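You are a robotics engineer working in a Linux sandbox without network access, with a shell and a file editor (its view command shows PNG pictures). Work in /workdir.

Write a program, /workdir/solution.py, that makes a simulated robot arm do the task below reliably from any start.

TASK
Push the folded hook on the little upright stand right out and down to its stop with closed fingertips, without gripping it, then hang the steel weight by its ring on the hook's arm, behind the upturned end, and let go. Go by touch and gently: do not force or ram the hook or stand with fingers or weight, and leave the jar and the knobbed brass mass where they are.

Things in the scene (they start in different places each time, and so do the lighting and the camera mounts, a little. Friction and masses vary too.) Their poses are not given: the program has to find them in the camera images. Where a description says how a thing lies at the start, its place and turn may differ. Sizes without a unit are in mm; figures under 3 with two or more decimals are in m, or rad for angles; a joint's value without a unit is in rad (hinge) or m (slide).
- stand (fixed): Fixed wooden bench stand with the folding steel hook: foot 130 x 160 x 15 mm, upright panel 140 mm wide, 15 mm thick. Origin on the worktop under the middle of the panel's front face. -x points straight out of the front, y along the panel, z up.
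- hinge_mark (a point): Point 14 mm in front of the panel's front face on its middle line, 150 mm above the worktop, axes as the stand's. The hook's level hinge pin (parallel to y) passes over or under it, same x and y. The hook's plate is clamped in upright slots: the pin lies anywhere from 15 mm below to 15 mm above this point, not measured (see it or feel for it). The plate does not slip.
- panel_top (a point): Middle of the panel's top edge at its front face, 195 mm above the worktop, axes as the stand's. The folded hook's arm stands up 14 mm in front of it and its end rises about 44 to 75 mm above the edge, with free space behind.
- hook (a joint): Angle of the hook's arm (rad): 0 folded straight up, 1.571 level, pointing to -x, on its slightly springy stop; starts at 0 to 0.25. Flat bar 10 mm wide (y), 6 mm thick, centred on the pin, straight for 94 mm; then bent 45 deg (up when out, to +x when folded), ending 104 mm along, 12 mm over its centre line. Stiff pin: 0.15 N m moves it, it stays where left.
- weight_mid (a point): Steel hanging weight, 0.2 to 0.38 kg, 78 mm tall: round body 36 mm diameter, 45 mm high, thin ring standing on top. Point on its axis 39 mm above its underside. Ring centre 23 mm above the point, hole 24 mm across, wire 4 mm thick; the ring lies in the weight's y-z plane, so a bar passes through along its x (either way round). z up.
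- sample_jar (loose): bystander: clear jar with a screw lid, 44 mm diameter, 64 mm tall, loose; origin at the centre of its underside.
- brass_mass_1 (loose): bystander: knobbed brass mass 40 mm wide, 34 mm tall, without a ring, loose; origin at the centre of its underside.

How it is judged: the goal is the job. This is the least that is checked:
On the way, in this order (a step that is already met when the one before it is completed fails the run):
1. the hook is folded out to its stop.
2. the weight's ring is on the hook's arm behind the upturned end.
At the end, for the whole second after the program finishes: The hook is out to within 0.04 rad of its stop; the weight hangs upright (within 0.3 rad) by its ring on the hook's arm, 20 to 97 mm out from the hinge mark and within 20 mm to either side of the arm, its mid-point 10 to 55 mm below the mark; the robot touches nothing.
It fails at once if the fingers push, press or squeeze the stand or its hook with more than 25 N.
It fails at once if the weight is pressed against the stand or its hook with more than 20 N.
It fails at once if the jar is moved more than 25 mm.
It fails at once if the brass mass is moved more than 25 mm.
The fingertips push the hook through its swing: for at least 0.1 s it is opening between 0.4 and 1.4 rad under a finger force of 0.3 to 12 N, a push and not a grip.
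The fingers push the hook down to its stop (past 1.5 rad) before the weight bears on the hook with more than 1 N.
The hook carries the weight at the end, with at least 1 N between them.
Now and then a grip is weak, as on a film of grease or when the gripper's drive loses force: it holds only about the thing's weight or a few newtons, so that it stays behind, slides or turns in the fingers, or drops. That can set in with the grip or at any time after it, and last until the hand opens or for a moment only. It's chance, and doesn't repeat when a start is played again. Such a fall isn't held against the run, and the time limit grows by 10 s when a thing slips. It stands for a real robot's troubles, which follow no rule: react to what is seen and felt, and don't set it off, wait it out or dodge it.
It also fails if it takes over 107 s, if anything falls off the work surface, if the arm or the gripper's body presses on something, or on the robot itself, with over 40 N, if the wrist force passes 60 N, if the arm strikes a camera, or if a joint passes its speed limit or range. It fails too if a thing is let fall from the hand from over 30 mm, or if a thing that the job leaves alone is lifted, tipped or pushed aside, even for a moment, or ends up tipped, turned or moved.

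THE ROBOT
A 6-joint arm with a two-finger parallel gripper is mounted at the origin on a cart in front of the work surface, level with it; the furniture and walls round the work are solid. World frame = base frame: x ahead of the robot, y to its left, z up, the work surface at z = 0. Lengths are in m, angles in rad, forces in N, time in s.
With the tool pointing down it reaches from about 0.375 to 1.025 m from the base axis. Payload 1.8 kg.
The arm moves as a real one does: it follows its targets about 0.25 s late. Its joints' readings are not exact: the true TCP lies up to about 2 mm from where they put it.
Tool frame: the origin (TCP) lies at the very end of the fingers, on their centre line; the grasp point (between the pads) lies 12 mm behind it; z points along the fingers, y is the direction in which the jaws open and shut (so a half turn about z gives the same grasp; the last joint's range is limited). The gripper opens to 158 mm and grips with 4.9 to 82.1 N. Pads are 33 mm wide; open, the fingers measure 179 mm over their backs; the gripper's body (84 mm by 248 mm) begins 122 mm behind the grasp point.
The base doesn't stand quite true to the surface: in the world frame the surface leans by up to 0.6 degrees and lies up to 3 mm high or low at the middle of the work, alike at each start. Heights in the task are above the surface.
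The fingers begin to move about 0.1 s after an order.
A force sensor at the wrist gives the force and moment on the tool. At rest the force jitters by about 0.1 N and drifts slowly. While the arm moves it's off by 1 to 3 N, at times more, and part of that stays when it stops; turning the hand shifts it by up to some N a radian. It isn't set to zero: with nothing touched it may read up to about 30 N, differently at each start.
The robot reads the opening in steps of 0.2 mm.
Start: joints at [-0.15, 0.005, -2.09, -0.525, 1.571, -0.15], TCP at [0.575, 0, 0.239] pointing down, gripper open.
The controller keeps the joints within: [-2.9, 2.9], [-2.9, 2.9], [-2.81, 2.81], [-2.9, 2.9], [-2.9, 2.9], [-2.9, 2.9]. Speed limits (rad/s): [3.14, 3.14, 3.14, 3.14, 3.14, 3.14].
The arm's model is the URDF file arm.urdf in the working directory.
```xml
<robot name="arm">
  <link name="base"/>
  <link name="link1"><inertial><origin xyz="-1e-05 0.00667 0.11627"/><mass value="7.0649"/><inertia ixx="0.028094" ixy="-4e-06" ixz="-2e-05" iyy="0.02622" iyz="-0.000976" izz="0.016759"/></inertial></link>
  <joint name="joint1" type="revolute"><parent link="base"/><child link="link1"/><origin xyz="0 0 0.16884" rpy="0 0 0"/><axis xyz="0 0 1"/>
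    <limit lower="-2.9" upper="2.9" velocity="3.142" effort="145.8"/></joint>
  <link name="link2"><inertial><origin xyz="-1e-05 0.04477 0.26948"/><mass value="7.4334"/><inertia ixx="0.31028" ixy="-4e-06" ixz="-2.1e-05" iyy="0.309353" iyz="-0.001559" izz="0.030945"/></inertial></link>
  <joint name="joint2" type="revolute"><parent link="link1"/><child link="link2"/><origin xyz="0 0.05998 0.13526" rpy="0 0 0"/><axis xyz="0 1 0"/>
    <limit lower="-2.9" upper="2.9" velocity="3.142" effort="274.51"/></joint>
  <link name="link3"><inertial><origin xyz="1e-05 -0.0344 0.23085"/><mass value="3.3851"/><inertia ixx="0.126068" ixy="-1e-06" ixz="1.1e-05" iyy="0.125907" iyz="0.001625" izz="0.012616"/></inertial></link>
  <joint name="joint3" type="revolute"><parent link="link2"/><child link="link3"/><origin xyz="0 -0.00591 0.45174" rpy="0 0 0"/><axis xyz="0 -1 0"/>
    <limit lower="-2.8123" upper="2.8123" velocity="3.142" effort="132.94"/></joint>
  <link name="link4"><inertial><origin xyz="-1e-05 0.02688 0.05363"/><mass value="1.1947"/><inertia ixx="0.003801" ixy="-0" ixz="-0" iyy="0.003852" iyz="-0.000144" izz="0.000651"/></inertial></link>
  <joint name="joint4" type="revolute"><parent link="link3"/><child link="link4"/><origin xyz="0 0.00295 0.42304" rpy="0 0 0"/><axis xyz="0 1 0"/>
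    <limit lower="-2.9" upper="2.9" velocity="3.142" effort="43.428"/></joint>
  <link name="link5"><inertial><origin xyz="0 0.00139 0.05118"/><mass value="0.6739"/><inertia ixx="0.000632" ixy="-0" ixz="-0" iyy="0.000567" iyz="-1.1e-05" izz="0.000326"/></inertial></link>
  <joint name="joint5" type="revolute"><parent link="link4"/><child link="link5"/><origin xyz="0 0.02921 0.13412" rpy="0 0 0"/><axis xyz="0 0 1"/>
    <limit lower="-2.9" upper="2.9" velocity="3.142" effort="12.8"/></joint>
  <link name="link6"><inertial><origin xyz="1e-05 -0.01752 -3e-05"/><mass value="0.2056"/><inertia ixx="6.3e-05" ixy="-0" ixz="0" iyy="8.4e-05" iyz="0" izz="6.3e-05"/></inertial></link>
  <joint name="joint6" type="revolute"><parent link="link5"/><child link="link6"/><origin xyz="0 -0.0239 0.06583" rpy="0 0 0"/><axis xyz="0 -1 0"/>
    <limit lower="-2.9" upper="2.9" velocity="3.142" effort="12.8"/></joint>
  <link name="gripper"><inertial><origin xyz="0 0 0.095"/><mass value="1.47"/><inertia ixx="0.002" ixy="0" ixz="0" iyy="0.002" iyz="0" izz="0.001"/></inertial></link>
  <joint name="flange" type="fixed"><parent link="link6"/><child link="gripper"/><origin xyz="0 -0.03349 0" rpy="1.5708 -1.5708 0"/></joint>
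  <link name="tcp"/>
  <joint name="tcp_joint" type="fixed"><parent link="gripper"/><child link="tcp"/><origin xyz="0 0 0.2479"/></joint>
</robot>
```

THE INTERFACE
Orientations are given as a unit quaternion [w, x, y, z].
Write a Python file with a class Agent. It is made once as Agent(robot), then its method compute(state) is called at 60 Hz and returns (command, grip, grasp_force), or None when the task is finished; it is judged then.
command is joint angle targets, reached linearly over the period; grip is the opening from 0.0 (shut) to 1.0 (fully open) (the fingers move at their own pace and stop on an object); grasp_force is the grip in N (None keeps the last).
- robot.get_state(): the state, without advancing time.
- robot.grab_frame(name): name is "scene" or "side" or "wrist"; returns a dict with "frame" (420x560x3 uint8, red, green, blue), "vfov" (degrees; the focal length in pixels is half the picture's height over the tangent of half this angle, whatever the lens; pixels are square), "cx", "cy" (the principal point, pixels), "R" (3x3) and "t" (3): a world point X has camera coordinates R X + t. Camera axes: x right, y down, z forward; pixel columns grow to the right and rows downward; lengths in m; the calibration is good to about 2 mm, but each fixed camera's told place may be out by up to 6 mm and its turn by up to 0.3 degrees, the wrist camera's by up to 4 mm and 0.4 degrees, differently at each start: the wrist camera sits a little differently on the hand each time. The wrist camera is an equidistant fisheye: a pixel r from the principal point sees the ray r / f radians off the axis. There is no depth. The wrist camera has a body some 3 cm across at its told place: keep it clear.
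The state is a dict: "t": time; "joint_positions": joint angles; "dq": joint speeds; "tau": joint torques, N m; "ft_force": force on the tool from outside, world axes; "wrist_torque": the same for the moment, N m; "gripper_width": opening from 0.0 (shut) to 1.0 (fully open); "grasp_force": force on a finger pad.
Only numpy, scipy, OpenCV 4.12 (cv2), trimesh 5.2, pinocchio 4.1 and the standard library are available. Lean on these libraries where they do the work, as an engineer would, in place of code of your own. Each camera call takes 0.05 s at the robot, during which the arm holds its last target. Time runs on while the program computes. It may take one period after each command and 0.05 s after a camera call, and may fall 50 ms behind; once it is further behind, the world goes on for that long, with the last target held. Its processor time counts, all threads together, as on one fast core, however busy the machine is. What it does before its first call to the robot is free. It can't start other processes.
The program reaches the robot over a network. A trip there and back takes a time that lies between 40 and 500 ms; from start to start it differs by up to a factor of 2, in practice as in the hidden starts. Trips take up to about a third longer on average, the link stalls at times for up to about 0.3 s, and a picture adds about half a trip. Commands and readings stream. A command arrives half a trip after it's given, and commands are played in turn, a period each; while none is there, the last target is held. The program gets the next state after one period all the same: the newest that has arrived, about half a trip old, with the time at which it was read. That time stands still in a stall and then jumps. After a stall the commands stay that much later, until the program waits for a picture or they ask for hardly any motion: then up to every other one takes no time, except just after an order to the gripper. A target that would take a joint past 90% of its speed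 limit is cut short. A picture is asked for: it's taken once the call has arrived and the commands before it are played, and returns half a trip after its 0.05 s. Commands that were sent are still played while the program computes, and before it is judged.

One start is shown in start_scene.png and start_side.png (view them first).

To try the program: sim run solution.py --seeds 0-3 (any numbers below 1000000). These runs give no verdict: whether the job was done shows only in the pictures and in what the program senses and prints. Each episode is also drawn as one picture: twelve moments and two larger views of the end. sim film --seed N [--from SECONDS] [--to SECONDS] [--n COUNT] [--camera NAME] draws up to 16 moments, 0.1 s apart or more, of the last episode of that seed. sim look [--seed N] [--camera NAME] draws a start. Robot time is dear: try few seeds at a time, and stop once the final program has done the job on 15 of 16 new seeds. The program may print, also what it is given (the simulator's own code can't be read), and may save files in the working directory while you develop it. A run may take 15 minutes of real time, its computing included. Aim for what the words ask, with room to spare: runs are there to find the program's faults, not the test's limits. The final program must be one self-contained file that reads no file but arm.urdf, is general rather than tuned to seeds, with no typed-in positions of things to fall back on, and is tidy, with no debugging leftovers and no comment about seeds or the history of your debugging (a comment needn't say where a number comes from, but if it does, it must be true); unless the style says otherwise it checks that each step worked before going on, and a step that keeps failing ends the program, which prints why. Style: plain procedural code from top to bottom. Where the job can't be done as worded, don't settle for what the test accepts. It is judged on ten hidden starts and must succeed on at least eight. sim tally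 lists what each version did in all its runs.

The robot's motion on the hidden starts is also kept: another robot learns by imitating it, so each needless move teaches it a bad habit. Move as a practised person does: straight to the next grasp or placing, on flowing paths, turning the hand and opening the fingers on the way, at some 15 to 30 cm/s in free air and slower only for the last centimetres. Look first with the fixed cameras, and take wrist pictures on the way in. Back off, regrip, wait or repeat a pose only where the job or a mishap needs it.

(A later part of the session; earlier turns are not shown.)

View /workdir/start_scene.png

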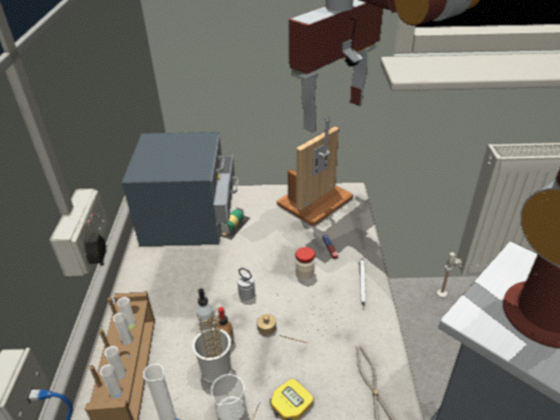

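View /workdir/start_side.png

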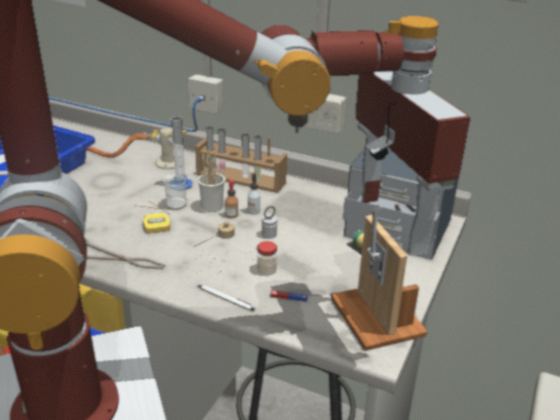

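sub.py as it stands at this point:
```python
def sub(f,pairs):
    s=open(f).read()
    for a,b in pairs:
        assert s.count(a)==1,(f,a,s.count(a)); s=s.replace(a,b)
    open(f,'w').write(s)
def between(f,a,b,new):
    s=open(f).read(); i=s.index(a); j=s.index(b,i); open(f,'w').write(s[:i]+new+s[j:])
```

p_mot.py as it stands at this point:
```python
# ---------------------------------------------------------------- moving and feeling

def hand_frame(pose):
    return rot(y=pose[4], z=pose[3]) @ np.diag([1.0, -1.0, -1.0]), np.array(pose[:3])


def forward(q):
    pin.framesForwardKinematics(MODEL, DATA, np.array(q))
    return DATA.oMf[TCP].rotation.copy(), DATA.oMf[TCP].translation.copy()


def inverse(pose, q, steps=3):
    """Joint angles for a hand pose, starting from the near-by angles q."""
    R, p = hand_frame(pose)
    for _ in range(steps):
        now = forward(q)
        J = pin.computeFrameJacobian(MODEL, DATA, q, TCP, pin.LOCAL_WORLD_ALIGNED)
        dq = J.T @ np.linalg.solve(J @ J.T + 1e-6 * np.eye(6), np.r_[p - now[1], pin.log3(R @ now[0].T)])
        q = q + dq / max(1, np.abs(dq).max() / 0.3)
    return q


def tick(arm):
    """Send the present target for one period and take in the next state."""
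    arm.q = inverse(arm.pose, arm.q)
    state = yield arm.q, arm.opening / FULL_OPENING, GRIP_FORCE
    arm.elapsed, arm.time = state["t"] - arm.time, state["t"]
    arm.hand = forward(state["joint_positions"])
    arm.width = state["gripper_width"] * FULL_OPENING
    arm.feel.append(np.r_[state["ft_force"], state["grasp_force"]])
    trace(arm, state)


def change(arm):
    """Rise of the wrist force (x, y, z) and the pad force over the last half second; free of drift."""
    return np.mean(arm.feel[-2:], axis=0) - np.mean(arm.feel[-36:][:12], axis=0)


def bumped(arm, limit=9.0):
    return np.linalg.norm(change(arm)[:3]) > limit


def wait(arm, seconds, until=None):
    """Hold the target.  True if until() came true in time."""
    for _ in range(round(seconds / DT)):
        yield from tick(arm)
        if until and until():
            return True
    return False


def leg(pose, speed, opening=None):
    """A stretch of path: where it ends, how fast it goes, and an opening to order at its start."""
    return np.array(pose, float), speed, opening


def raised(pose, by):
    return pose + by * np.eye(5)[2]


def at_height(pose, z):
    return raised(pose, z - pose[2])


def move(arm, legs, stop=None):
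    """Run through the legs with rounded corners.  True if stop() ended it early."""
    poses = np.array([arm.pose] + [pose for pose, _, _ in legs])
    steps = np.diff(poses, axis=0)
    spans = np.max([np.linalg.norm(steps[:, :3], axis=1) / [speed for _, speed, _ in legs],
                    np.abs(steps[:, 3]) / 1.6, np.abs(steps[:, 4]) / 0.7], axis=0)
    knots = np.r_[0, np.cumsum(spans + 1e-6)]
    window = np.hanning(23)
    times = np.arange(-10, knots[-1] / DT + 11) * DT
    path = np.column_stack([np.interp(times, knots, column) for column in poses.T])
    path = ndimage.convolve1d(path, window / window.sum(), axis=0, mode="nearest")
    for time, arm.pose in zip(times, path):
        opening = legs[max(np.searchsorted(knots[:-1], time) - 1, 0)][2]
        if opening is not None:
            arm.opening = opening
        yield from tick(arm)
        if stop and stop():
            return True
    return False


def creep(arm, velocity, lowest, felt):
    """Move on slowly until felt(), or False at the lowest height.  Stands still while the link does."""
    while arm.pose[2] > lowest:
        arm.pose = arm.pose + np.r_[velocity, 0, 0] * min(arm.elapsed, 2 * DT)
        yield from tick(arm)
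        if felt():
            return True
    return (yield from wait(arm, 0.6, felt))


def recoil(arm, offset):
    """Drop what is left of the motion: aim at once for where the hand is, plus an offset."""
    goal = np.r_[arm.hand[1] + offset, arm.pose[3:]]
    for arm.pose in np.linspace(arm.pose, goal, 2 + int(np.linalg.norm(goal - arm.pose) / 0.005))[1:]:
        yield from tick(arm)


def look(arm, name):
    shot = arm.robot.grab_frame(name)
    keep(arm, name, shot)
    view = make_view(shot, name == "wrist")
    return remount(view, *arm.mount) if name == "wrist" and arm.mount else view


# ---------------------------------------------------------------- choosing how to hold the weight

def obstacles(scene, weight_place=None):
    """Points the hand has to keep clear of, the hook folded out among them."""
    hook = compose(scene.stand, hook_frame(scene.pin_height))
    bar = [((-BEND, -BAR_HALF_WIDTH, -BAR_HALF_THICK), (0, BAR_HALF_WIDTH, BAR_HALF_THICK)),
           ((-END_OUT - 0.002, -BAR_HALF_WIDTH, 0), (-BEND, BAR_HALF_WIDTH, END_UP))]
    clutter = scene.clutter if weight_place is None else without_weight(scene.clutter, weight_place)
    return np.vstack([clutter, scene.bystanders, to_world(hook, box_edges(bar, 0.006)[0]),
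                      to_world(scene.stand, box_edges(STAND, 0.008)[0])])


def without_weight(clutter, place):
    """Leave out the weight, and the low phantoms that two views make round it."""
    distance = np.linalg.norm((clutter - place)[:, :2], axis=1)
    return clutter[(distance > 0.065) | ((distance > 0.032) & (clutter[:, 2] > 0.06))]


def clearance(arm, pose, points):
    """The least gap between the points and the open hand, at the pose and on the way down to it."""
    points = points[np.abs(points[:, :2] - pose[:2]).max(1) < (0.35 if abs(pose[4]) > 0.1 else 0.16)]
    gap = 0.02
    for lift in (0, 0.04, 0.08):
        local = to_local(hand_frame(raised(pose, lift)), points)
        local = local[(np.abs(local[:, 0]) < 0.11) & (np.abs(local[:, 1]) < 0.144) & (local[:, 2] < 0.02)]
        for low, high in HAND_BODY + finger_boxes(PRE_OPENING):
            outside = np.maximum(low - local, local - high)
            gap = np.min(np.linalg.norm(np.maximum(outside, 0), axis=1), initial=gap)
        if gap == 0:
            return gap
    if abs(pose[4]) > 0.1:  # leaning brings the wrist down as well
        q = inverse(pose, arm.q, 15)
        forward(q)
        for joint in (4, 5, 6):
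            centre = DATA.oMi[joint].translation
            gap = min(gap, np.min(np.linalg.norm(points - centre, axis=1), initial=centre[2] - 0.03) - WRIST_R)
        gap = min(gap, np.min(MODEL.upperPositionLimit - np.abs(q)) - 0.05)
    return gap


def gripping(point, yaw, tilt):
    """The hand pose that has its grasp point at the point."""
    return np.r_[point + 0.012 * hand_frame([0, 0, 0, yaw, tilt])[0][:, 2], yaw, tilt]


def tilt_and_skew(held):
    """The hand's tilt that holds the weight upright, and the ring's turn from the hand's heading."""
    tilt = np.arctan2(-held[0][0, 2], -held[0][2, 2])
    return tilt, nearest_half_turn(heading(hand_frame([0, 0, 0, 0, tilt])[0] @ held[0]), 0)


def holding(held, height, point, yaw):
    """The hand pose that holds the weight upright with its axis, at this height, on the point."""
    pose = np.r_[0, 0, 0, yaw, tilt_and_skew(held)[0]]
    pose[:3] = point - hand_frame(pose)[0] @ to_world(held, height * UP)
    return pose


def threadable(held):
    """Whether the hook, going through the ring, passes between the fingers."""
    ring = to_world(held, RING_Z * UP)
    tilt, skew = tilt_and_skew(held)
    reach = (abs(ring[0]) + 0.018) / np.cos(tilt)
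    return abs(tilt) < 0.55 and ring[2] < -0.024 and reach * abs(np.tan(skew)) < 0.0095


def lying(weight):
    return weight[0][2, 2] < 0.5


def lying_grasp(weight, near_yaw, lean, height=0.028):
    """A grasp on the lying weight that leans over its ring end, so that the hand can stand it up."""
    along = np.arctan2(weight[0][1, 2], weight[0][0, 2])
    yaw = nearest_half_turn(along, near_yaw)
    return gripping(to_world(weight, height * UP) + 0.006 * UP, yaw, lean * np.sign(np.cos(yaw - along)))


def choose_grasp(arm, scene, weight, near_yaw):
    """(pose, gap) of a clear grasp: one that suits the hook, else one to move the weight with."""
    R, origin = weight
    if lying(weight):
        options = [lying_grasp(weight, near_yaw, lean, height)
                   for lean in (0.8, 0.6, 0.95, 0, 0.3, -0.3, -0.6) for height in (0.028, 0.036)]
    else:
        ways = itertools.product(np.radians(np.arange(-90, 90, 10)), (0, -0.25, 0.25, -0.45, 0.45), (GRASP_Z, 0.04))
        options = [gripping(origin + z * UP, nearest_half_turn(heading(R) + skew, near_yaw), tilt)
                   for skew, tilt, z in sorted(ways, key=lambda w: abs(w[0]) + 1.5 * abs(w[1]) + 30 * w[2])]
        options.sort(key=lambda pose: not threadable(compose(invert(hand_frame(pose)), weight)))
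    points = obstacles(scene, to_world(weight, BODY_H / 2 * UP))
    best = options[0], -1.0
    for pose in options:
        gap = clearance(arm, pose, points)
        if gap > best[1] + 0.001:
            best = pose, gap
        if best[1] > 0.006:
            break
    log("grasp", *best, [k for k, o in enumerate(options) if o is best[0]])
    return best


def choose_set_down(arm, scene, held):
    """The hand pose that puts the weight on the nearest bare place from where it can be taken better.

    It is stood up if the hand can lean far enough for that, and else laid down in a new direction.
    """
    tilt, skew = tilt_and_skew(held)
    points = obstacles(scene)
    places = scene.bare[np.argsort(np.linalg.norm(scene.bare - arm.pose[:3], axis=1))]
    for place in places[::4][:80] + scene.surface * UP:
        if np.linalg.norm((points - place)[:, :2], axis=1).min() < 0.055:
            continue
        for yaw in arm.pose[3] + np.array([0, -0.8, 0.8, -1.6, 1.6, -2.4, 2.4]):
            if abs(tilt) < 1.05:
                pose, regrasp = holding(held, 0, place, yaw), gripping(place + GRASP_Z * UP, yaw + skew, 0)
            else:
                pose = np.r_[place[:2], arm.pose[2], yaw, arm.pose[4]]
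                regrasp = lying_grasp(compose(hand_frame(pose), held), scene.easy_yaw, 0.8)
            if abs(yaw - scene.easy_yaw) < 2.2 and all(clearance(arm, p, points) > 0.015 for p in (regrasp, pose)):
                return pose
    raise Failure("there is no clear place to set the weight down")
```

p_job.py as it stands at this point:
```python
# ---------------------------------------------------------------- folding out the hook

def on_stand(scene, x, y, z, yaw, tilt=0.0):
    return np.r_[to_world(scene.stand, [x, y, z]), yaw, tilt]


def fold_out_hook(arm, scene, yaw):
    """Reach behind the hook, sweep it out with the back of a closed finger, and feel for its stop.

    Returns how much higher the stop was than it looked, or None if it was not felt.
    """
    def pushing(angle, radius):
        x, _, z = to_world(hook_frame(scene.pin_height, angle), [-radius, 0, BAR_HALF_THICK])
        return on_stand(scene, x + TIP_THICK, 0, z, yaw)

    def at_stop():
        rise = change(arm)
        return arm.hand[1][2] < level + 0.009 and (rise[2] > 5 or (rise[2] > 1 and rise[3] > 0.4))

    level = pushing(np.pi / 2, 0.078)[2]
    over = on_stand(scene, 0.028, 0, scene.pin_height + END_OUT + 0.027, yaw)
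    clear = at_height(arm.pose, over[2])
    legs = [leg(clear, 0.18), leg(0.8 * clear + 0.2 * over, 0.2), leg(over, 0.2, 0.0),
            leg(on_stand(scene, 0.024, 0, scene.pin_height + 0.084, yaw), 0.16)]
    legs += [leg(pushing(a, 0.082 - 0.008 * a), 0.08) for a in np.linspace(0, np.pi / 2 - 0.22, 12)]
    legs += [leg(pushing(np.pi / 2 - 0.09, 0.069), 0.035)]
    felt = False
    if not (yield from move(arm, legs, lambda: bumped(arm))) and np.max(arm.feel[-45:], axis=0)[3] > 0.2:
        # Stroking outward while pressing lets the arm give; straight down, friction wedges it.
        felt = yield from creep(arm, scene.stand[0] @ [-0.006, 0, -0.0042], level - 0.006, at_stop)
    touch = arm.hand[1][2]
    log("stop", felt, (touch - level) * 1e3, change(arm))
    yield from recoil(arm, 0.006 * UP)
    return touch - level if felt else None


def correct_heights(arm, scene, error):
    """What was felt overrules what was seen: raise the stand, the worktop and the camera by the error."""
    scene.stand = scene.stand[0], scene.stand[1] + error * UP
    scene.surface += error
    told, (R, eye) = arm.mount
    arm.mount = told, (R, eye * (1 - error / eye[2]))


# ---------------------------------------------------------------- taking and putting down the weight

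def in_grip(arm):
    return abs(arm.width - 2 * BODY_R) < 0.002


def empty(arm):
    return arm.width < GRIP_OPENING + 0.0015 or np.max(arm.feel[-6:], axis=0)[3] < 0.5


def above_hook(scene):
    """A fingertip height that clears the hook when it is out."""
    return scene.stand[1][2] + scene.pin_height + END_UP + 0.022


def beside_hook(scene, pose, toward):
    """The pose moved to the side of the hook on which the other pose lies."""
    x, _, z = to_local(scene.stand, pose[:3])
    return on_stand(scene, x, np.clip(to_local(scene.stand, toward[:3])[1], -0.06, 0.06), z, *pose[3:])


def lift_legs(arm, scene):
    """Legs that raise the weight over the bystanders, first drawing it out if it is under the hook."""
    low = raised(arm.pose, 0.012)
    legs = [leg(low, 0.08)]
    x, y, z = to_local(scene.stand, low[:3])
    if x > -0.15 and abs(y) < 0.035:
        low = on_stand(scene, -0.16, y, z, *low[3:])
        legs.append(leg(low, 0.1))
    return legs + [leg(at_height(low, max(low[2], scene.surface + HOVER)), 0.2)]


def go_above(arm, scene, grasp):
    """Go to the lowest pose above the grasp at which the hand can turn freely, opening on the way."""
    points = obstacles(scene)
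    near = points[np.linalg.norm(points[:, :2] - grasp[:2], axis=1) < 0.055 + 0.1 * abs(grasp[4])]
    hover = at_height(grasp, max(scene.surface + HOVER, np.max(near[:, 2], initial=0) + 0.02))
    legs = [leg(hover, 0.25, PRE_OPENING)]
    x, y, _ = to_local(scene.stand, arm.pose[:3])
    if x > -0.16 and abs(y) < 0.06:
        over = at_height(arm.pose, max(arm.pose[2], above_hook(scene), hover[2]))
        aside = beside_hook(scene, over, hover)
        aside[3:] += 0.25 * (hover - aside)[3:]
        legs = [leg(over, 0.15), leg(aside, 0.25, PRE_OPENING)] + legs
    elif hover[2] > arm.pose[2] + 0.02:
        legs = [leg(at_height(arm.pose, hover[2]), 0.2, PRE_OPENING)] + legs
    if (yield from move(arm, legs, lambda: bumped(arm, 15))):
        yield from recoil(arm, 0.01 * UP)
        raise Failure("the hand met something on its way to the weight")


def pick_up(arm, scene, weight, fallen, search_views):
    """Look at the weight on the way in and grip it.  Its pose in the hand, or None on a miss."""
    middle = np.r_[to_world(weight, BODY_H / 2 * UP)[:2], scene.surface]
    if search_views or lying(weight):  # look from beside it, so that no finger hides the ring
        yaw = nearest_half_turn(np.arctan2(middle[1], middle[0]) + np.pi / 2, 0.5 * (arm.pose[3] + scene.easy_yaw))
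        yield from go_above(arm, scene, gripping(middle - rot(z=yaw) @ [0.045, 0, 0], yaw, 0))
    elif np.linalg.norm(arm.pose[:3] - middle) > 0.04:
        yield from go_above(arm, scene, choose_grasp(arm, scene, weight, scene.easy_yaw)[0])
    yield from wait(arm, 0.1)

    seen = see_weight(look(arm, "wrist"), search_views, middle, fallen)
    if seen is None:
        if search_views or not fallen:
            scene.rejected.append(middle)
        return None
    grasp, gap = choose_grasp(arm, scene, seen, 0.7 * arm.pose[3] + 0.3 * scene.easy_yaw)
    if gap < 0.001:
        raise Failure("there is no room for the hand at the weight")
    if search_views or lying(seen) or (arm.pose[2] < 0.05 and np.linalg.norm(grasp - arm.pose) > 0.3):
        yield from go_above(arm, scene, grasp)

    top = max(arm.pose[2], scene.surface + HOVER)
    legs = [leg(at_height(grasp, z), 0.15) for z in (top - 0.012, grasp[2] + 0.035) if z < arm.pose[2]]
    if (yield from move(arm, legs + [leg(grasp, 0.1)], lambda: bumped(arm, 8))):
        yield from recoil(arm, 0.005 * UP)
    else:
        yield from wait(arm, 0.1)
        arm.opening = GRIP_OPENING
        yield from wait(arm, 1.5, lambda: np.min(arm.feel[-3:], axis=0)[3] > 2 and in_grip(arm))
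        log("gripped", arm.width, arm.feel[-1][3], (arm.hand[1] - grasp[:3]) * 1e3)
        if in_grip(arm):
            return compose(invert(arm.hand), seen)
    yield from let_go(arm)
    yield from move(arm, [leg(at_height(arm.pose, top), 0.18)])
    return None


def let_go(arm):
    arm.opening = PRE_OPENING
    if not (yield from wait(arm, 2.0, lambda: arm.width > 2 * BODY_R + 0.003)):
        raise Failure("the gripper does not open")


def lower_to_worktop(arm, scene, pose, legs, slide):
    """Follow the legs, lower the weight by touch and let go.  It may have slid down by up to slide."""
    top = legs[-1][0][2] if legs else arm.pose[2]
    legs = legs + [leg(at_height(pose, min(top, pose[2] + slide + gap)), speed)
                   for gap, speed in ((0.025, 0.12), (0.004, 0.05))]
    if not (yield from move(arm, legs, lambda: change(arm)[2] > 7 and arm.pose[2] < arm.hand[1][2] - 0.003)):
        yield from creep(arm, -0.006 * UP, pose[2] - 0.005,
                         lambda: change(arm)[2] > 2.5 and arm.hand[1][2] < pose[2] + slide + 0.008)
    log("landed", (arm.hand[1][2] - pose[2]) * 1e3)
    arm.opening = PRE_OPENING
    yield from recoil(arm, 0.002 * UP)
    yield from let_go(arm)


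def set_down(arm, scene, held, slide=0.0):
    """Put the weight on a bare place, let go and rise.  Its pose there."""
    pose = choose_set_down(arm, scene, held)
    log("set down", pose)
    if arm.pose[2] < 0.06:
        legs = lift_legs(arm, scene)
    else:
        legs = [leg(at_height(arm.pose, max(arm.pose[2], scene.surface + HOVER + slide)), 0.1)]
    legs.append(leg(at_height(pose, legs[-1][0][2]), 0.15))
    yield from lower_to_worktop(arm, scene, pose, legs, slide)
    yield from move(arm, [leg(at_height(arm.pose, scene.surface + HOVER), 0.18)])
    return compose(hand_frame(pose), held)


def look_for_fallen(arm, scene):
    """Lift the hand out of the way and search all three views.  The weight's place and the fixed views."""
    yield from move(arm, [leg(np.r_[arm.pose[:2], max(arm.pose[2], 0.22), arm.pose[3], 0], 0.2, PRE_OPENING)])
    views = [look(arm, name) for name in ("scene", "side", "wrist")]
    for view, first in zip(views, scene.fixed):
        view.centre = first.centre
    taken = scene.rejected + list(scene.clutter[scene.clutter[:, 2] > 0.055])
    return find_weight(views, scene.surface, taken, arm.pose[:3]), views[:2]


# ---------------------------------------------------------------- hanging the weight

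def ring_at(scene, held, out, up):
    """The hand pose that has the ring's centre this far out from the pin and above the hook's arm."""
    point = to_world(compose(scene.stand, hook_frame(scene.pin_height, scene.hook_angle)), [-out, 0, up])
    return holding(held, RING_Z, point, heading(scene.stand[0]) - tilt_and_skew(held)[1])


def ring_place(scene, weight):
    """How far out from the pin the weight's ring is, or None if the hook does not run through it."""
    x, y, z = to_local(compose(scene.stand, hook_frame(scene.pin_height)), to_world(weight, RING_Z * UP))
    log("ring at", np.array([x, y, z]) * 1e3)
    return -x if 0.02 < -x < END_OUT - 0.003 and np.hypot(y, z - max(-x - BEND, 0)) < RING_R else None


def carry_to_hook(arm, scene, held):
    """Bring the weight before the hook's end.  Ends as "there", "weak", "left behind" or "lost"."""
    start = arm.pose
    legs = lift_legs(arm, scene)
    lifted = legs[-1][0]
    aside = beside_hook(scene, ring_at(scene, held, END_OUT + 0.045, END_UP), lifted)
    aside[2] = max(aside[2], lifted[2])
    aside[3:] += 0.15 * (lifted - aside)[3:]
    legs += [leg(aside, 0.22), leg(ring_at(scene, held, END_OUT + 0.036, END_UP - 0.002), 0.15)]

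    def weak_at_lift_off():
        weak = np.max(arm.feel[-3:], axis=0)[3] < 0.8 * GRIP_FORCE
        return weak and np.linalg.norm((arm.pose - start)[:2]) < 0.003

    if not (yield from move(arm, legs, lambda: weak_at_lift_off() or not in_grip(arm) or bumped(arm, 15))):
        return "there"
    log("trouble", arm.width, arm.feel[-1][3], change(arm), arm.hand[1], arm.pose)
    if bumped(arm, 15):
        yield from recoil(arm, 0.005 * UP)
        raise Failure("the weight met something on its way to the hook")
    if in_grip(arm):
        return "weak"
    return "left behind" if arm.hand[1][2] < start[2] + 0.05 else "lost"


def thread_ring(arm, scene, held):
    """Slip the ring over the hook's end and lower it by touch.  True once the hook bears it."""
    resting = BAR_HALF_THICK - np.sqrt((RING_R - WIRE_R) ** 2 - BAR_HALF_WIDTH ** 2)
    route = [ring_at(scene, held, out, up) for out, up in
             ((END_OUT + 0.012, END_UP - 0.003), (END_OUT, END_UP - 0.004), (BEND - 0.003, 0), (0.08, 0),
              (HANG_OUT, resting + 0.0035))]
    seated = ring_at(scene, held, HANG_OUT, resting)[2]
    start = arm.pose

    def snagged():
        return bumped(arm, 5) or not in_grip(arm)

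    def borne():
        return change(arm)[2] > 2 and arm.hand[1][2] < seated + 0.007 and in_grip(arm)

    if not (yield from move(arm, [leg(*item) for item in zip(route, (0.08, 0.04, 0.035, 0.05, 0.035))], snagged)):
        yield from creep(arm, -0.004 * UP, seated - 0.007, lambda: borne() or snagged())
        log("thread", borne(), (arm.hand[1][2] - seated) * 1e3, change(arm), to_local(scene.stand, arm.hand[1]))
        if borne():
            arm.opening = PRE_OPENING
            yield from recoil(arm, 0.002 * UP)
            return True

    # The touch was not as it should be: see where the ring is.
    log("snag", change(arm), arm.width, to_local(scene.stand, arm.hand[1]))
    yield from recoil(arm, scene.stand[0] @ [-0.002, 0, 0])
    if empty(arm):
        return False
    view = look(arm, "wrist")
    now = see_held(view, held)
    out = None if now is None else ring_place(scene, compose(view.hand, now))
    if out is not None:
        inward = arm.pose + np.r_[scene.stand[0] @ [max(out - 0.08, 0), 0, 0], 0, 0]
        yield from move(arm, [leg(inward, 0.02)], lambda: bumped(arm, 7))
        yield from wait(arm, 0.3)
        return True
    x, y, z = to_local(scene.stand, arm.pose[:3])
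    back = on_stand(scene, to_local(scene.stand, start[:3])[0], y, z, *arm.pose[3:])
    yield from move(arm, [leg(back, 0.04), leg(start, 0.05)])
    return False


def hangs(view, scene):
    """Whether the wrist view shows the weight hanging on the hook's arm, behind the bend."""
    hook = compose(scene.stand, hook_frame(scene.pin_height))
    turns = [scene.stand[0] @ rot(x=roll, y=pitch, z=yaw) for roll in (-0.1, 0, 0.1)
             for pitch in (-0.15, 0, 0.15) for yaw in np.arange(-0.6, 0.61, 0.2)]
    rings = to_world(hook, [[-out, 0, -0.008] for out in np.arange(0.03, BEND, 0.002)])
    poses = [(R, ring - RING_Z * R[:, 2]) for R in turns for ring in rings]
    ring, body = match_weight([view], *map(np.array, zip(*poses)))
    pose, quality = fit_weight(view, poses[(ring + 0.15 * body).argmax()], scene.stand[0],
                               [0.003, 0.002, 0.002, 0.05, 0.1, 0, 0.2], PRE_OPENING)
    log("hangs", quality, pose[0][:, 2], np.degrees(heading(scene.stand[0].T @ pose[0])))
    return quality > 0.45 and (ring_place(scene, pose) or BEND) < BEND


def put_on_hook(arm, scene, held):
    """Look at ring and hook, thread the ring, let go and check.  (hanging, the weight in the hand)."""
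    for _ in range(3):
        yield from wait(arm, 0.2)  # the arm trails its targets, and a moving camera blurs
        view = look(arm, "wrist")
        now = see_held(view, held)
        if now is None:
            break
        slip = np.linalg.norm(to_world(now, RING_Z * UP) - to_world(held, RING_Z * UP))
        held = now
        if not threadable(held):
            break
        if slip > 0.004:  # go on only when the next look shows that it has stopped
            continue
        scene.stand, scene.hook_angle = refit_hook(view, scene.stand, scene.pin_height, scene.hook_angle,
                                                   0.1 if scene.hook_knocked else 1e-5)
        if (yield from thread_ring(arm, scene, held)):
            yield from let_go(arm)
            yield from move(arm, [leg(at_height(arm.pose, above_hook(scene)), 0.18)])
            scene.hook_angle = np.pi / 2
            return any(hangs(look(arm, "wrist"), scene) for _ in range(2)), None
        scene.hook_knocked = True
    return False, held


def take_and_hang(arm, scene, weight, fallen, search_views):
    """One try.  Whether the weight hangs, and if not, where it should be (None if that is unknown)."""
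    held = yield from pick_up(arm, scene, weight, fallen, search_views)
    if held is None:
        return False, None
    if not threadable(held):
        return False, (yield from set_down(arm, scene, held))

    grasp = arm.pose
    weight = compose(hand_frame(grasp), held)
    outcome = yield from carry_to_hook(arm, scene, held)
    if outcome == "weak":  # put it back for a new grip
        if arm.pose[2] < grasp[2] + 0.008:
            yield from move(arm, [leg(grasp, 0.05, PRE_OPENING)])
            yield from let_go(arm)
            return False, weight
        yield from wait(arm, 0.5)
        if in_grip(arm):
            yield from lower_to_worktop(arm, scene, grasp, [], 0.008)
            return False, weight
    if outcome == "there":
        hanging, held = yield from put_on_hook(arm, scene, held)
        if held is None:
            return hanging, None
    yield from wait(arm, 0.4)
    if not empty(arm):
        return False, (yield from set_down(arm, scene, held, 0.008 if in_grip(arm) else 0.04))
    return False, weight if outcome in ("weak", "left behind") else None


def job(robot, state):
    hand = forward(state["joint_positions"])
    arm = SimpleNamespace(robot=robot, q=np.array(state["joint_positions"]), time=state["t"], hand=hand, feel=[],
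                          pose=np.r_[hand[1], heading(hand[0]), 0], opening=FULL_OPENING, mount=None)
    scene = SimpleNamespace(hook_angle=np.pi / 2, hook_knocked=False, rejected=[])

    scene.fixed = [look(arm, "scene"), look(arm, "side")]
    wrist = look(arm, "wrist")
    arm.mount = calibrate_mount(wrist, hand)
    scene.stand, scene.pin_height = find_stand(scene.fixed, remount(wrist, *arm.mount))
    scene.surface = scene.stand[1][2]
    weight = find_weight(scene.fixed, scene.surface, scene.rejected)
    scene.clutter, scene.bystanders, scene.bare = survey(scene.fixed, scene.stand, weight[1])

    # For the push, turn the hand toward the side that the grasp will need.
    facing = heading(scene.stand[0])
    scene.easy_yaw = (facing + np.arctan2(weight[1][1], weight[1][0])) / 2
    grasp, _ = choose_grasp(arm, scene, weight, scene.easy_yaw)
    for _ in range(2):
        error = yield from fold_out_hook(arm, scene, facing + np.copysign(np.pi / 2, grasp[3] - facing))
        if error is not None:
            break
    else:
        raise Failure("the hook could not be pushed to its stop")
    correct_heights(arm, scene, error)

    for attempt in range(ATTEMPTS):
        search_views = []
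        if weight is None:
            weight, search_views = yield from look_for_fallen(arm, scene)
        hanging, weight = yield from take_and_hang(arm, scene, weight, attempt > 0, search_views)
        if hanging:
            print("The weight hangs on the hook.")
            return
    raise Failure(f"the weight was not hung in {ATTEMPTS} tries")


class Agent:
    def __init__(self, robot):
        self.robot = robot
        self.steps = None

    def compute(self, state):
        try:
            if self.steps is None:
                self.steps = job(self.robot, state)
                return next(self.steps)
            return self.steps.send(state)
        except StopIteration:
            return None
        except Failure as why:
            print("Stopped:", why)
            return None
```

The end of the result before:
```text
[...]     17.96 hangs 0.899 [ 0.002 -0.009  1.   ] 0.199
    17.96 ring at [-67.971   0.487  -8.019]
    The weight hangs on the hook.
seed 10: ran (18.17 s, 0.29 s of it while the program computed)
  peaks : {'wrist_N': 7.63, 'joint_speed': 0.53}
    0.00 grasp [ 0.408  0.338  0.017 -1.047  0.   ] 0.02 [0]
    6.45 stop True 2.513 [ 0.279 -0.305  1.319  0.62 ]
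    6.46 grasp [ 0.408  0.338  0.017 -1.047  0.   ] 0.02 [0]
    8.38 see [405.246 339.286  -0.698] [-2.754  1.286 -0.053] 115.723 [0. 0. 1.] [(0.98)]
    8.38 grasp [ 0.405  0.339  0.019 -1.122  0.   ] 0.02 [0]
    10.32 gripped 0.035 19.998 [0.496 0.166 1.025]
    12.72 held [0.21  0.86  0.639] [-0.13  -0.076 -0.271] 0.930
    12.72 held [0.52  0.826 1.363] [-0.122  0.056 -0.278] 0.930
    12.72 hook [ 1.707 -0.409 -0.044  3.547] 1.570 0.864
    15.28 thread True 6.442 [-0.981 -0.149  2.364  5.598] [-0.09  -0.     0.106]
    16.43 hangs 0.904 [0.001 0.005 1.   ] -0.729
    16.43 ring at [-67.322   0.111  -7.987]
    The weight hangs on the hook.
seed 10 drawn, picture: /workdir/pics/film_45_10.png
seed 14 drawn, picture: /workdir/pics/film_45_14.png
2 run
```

```bash
cd /workdir; python3 - <<'E'
from sub import *
sub('p_mot.py',[("    keep(arm, name, shot)\n","    keep(arm, name, shot)\n    arm.feel = []  # the wait breaks the record of forces\n")])
sub('p_job.py',[("            return compose(invert(arm.hand), seen)\n","            R, origin = compose(invert(arm.hand), seen)\n            return R, origin - [0, to_world((R, origin), GRASP_Z * UP)[1], 0]  # the jaws centre it\n")])
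E
cat > t16.py <<'E'
exec(open('lib.py').read())
import sys
def dist(row,P,boxes=None):
    loc=to_local(forward(row[20:26]),P)
    return min(np.linalg.norm(np.maximum(np.maximum(lo-loc,loc-hi),0),axis=1).min() for lo,hi in HAND_BODY+finger_boxes(row[12]))
for i in map(int,sys.argv[1:]):
    r,S,V=views(i); T=np.array(r['trace']); stand,pz=find_stand(V[:2],V[2]); w=find_weight(V[:2],0,[]); cl,by,_=survey(V[:2],stand,w[1])
    bar=np.vstack([box_edges([((-BEND,-.005,-.003),(0,.005,.003))],.003)[0],[[-.102,y,.012] for y in(-.005,.005)],[[-.106,y,.008] for y in(-.005,.005)]])
    hk=lambda a:to_world(compose(stand,hook_frame(pz,a)),bar); st=to_world(stand,box_edges(STAND,.005)[0])
    ks=[l[1] for l in r['log'] if l[2][0]=='stop'][0]; kh=[l[1] for l in r['log'] if l[2][0]=='held'][0]
    x=to_local(stand,T[:,6:9]); k0=np.argmax(x[:ks,0]); k1=k0+np.argmax(x[k0:,2]<pz+.092)
    d=[min(dist(T[k],hk(0)),dist(T[k],hk(.25))) for k in range(k1)]
    print(i,'fold start %.0f min %.0f@%d/%d'%(d[0]*1e3,min(d)*1e3,np.argmin(d),k1),'stand %.0f'%(1e3*min(dist(r_,st) for r_ in T[::3])),'hook %.0f'%(1e3*min(dist(r_,hk(1.57)) for r_ in T[ks+70:kh:2])),'thread %.0f'%(1e3*min(dist(r_,hk(1.57)) for r_ in T[kh::3])),'by %.0f'%(1e3*min(dist(r_,by) for r_ in T[::3])),'clutter %.0f'%(1e3*min(dist(r_,cl[np.linalg.norm(cl-w[1],axis=1)<.3]) for r_ in T[ks:kh:4])),'swing pad max %.1f'%T[:ks-40,13].max())
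E
python3 t16.py 0 1 2 3 4 5 6 7 8 9 10 11 14 15
```

```text
0 fold start 7 min 6@43/150 stand 25 hook 24 thread 1 by 19 clutter 58 swing pad max 1.1
1 fold start 29 min 14@120/121 stand 13 hook 31 thread 6 by 58 clutter 9 swing pad max 1.1
2 fold start 10 min 10@39/142 stand 39 hook 32 thread 12 by 8 clutter 28 swing pad max 1.1
3 fold start 20 min 13@132/133 stand 23 hook 26 thread 10 by 17 clutter 8 swing pad max 1.1
4 fold start 15 min 14@135/136 stand 36 hook 23 thread 5 by 42 clutter 9 swing pad max 1.1
5 fold start 21 min 14@128/129 stand 21 hook 35 thread 9 by 63 clutter 13 swing pad max 1.1
Traceback (most recent call last):
  File "/workdir/t16.py", line 10, in <module>
    ks=[l[1] for l in r['log'] if l[2][0]=='stop'][0]; kh=[l[1] for l in r['log'] if l[2][0]=='held'][0]
                                                          ~~~~~~~~~~~~~~~~~~~~~~~~~~~~~~~~~~~~~~~~~~~^^^
IndexError: list index out of range
```

```bash
cd /workdir; python3 t16.py 7 8 9 10 11 12 13 14 15; cat >> t16.py <<'E'
    for k in range(kh,len(T),6):
        dd=dist(T[k],hk(1.57))
        if dd<.008: print(T[k,0],round(dd*1e3,1),x[k]*1e3,T[k,4:6],T[k,12])
E
python3 t16.py 0
```

```text
7 fold start 0 min 0@0/136 stand 26 hook 33 thread 12 by 64 clutter 36 swing pad max 1.1
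8 fold start 38 min 12@142/143 stand 27 hook 23 thread 10 by 71 clutter 86 swing pad max 1.1
9 fold start 16 min 12@146/147 stand 39 hook 37 thread 10 by 37 clutter 73 swing pad max 1.1
10 fold start 16 min 12@135/136 stand 36 hook 22 thread 12 by 58 clutter 60 swing pad max 1.1
11 fold start 0 min 0@0/123 stand 23 hook 42 thread 5 by 47 clutter 67 swing pad max 1.1
12 fold start 31 min 12@144/145 stand 21 hook 22 thread 12 by 28 clutter 34 swing pad max 1.1
13 fold start 23 min 12@125/126 stand 22 hook 17 thread 11 by 36 clutter 83 swing pad max 1.1
14 fold start 8 min 8@34/144 stand 37 hook 17 thread 9 by 10 clutter 26 swing pad max 1.1
15 fold start 21 min 13@128/129 stand 38 hook 34 thread 10 by 52 clutter 41 swing pad max 1.1
0 fold start 7 min 6@43/150 stand 25 hook 24 thread 1 by 19 clutter 58 swing pad max 1.1
20.275 2.7 [-155.59  -18.3   159.51] [ 1.43 -0.8 ] 0.0540950848745883
20.35 2.3 [-157.49  -17.46  149.81] [ 1.43 -0.8 ] 0.0540950848745883
```

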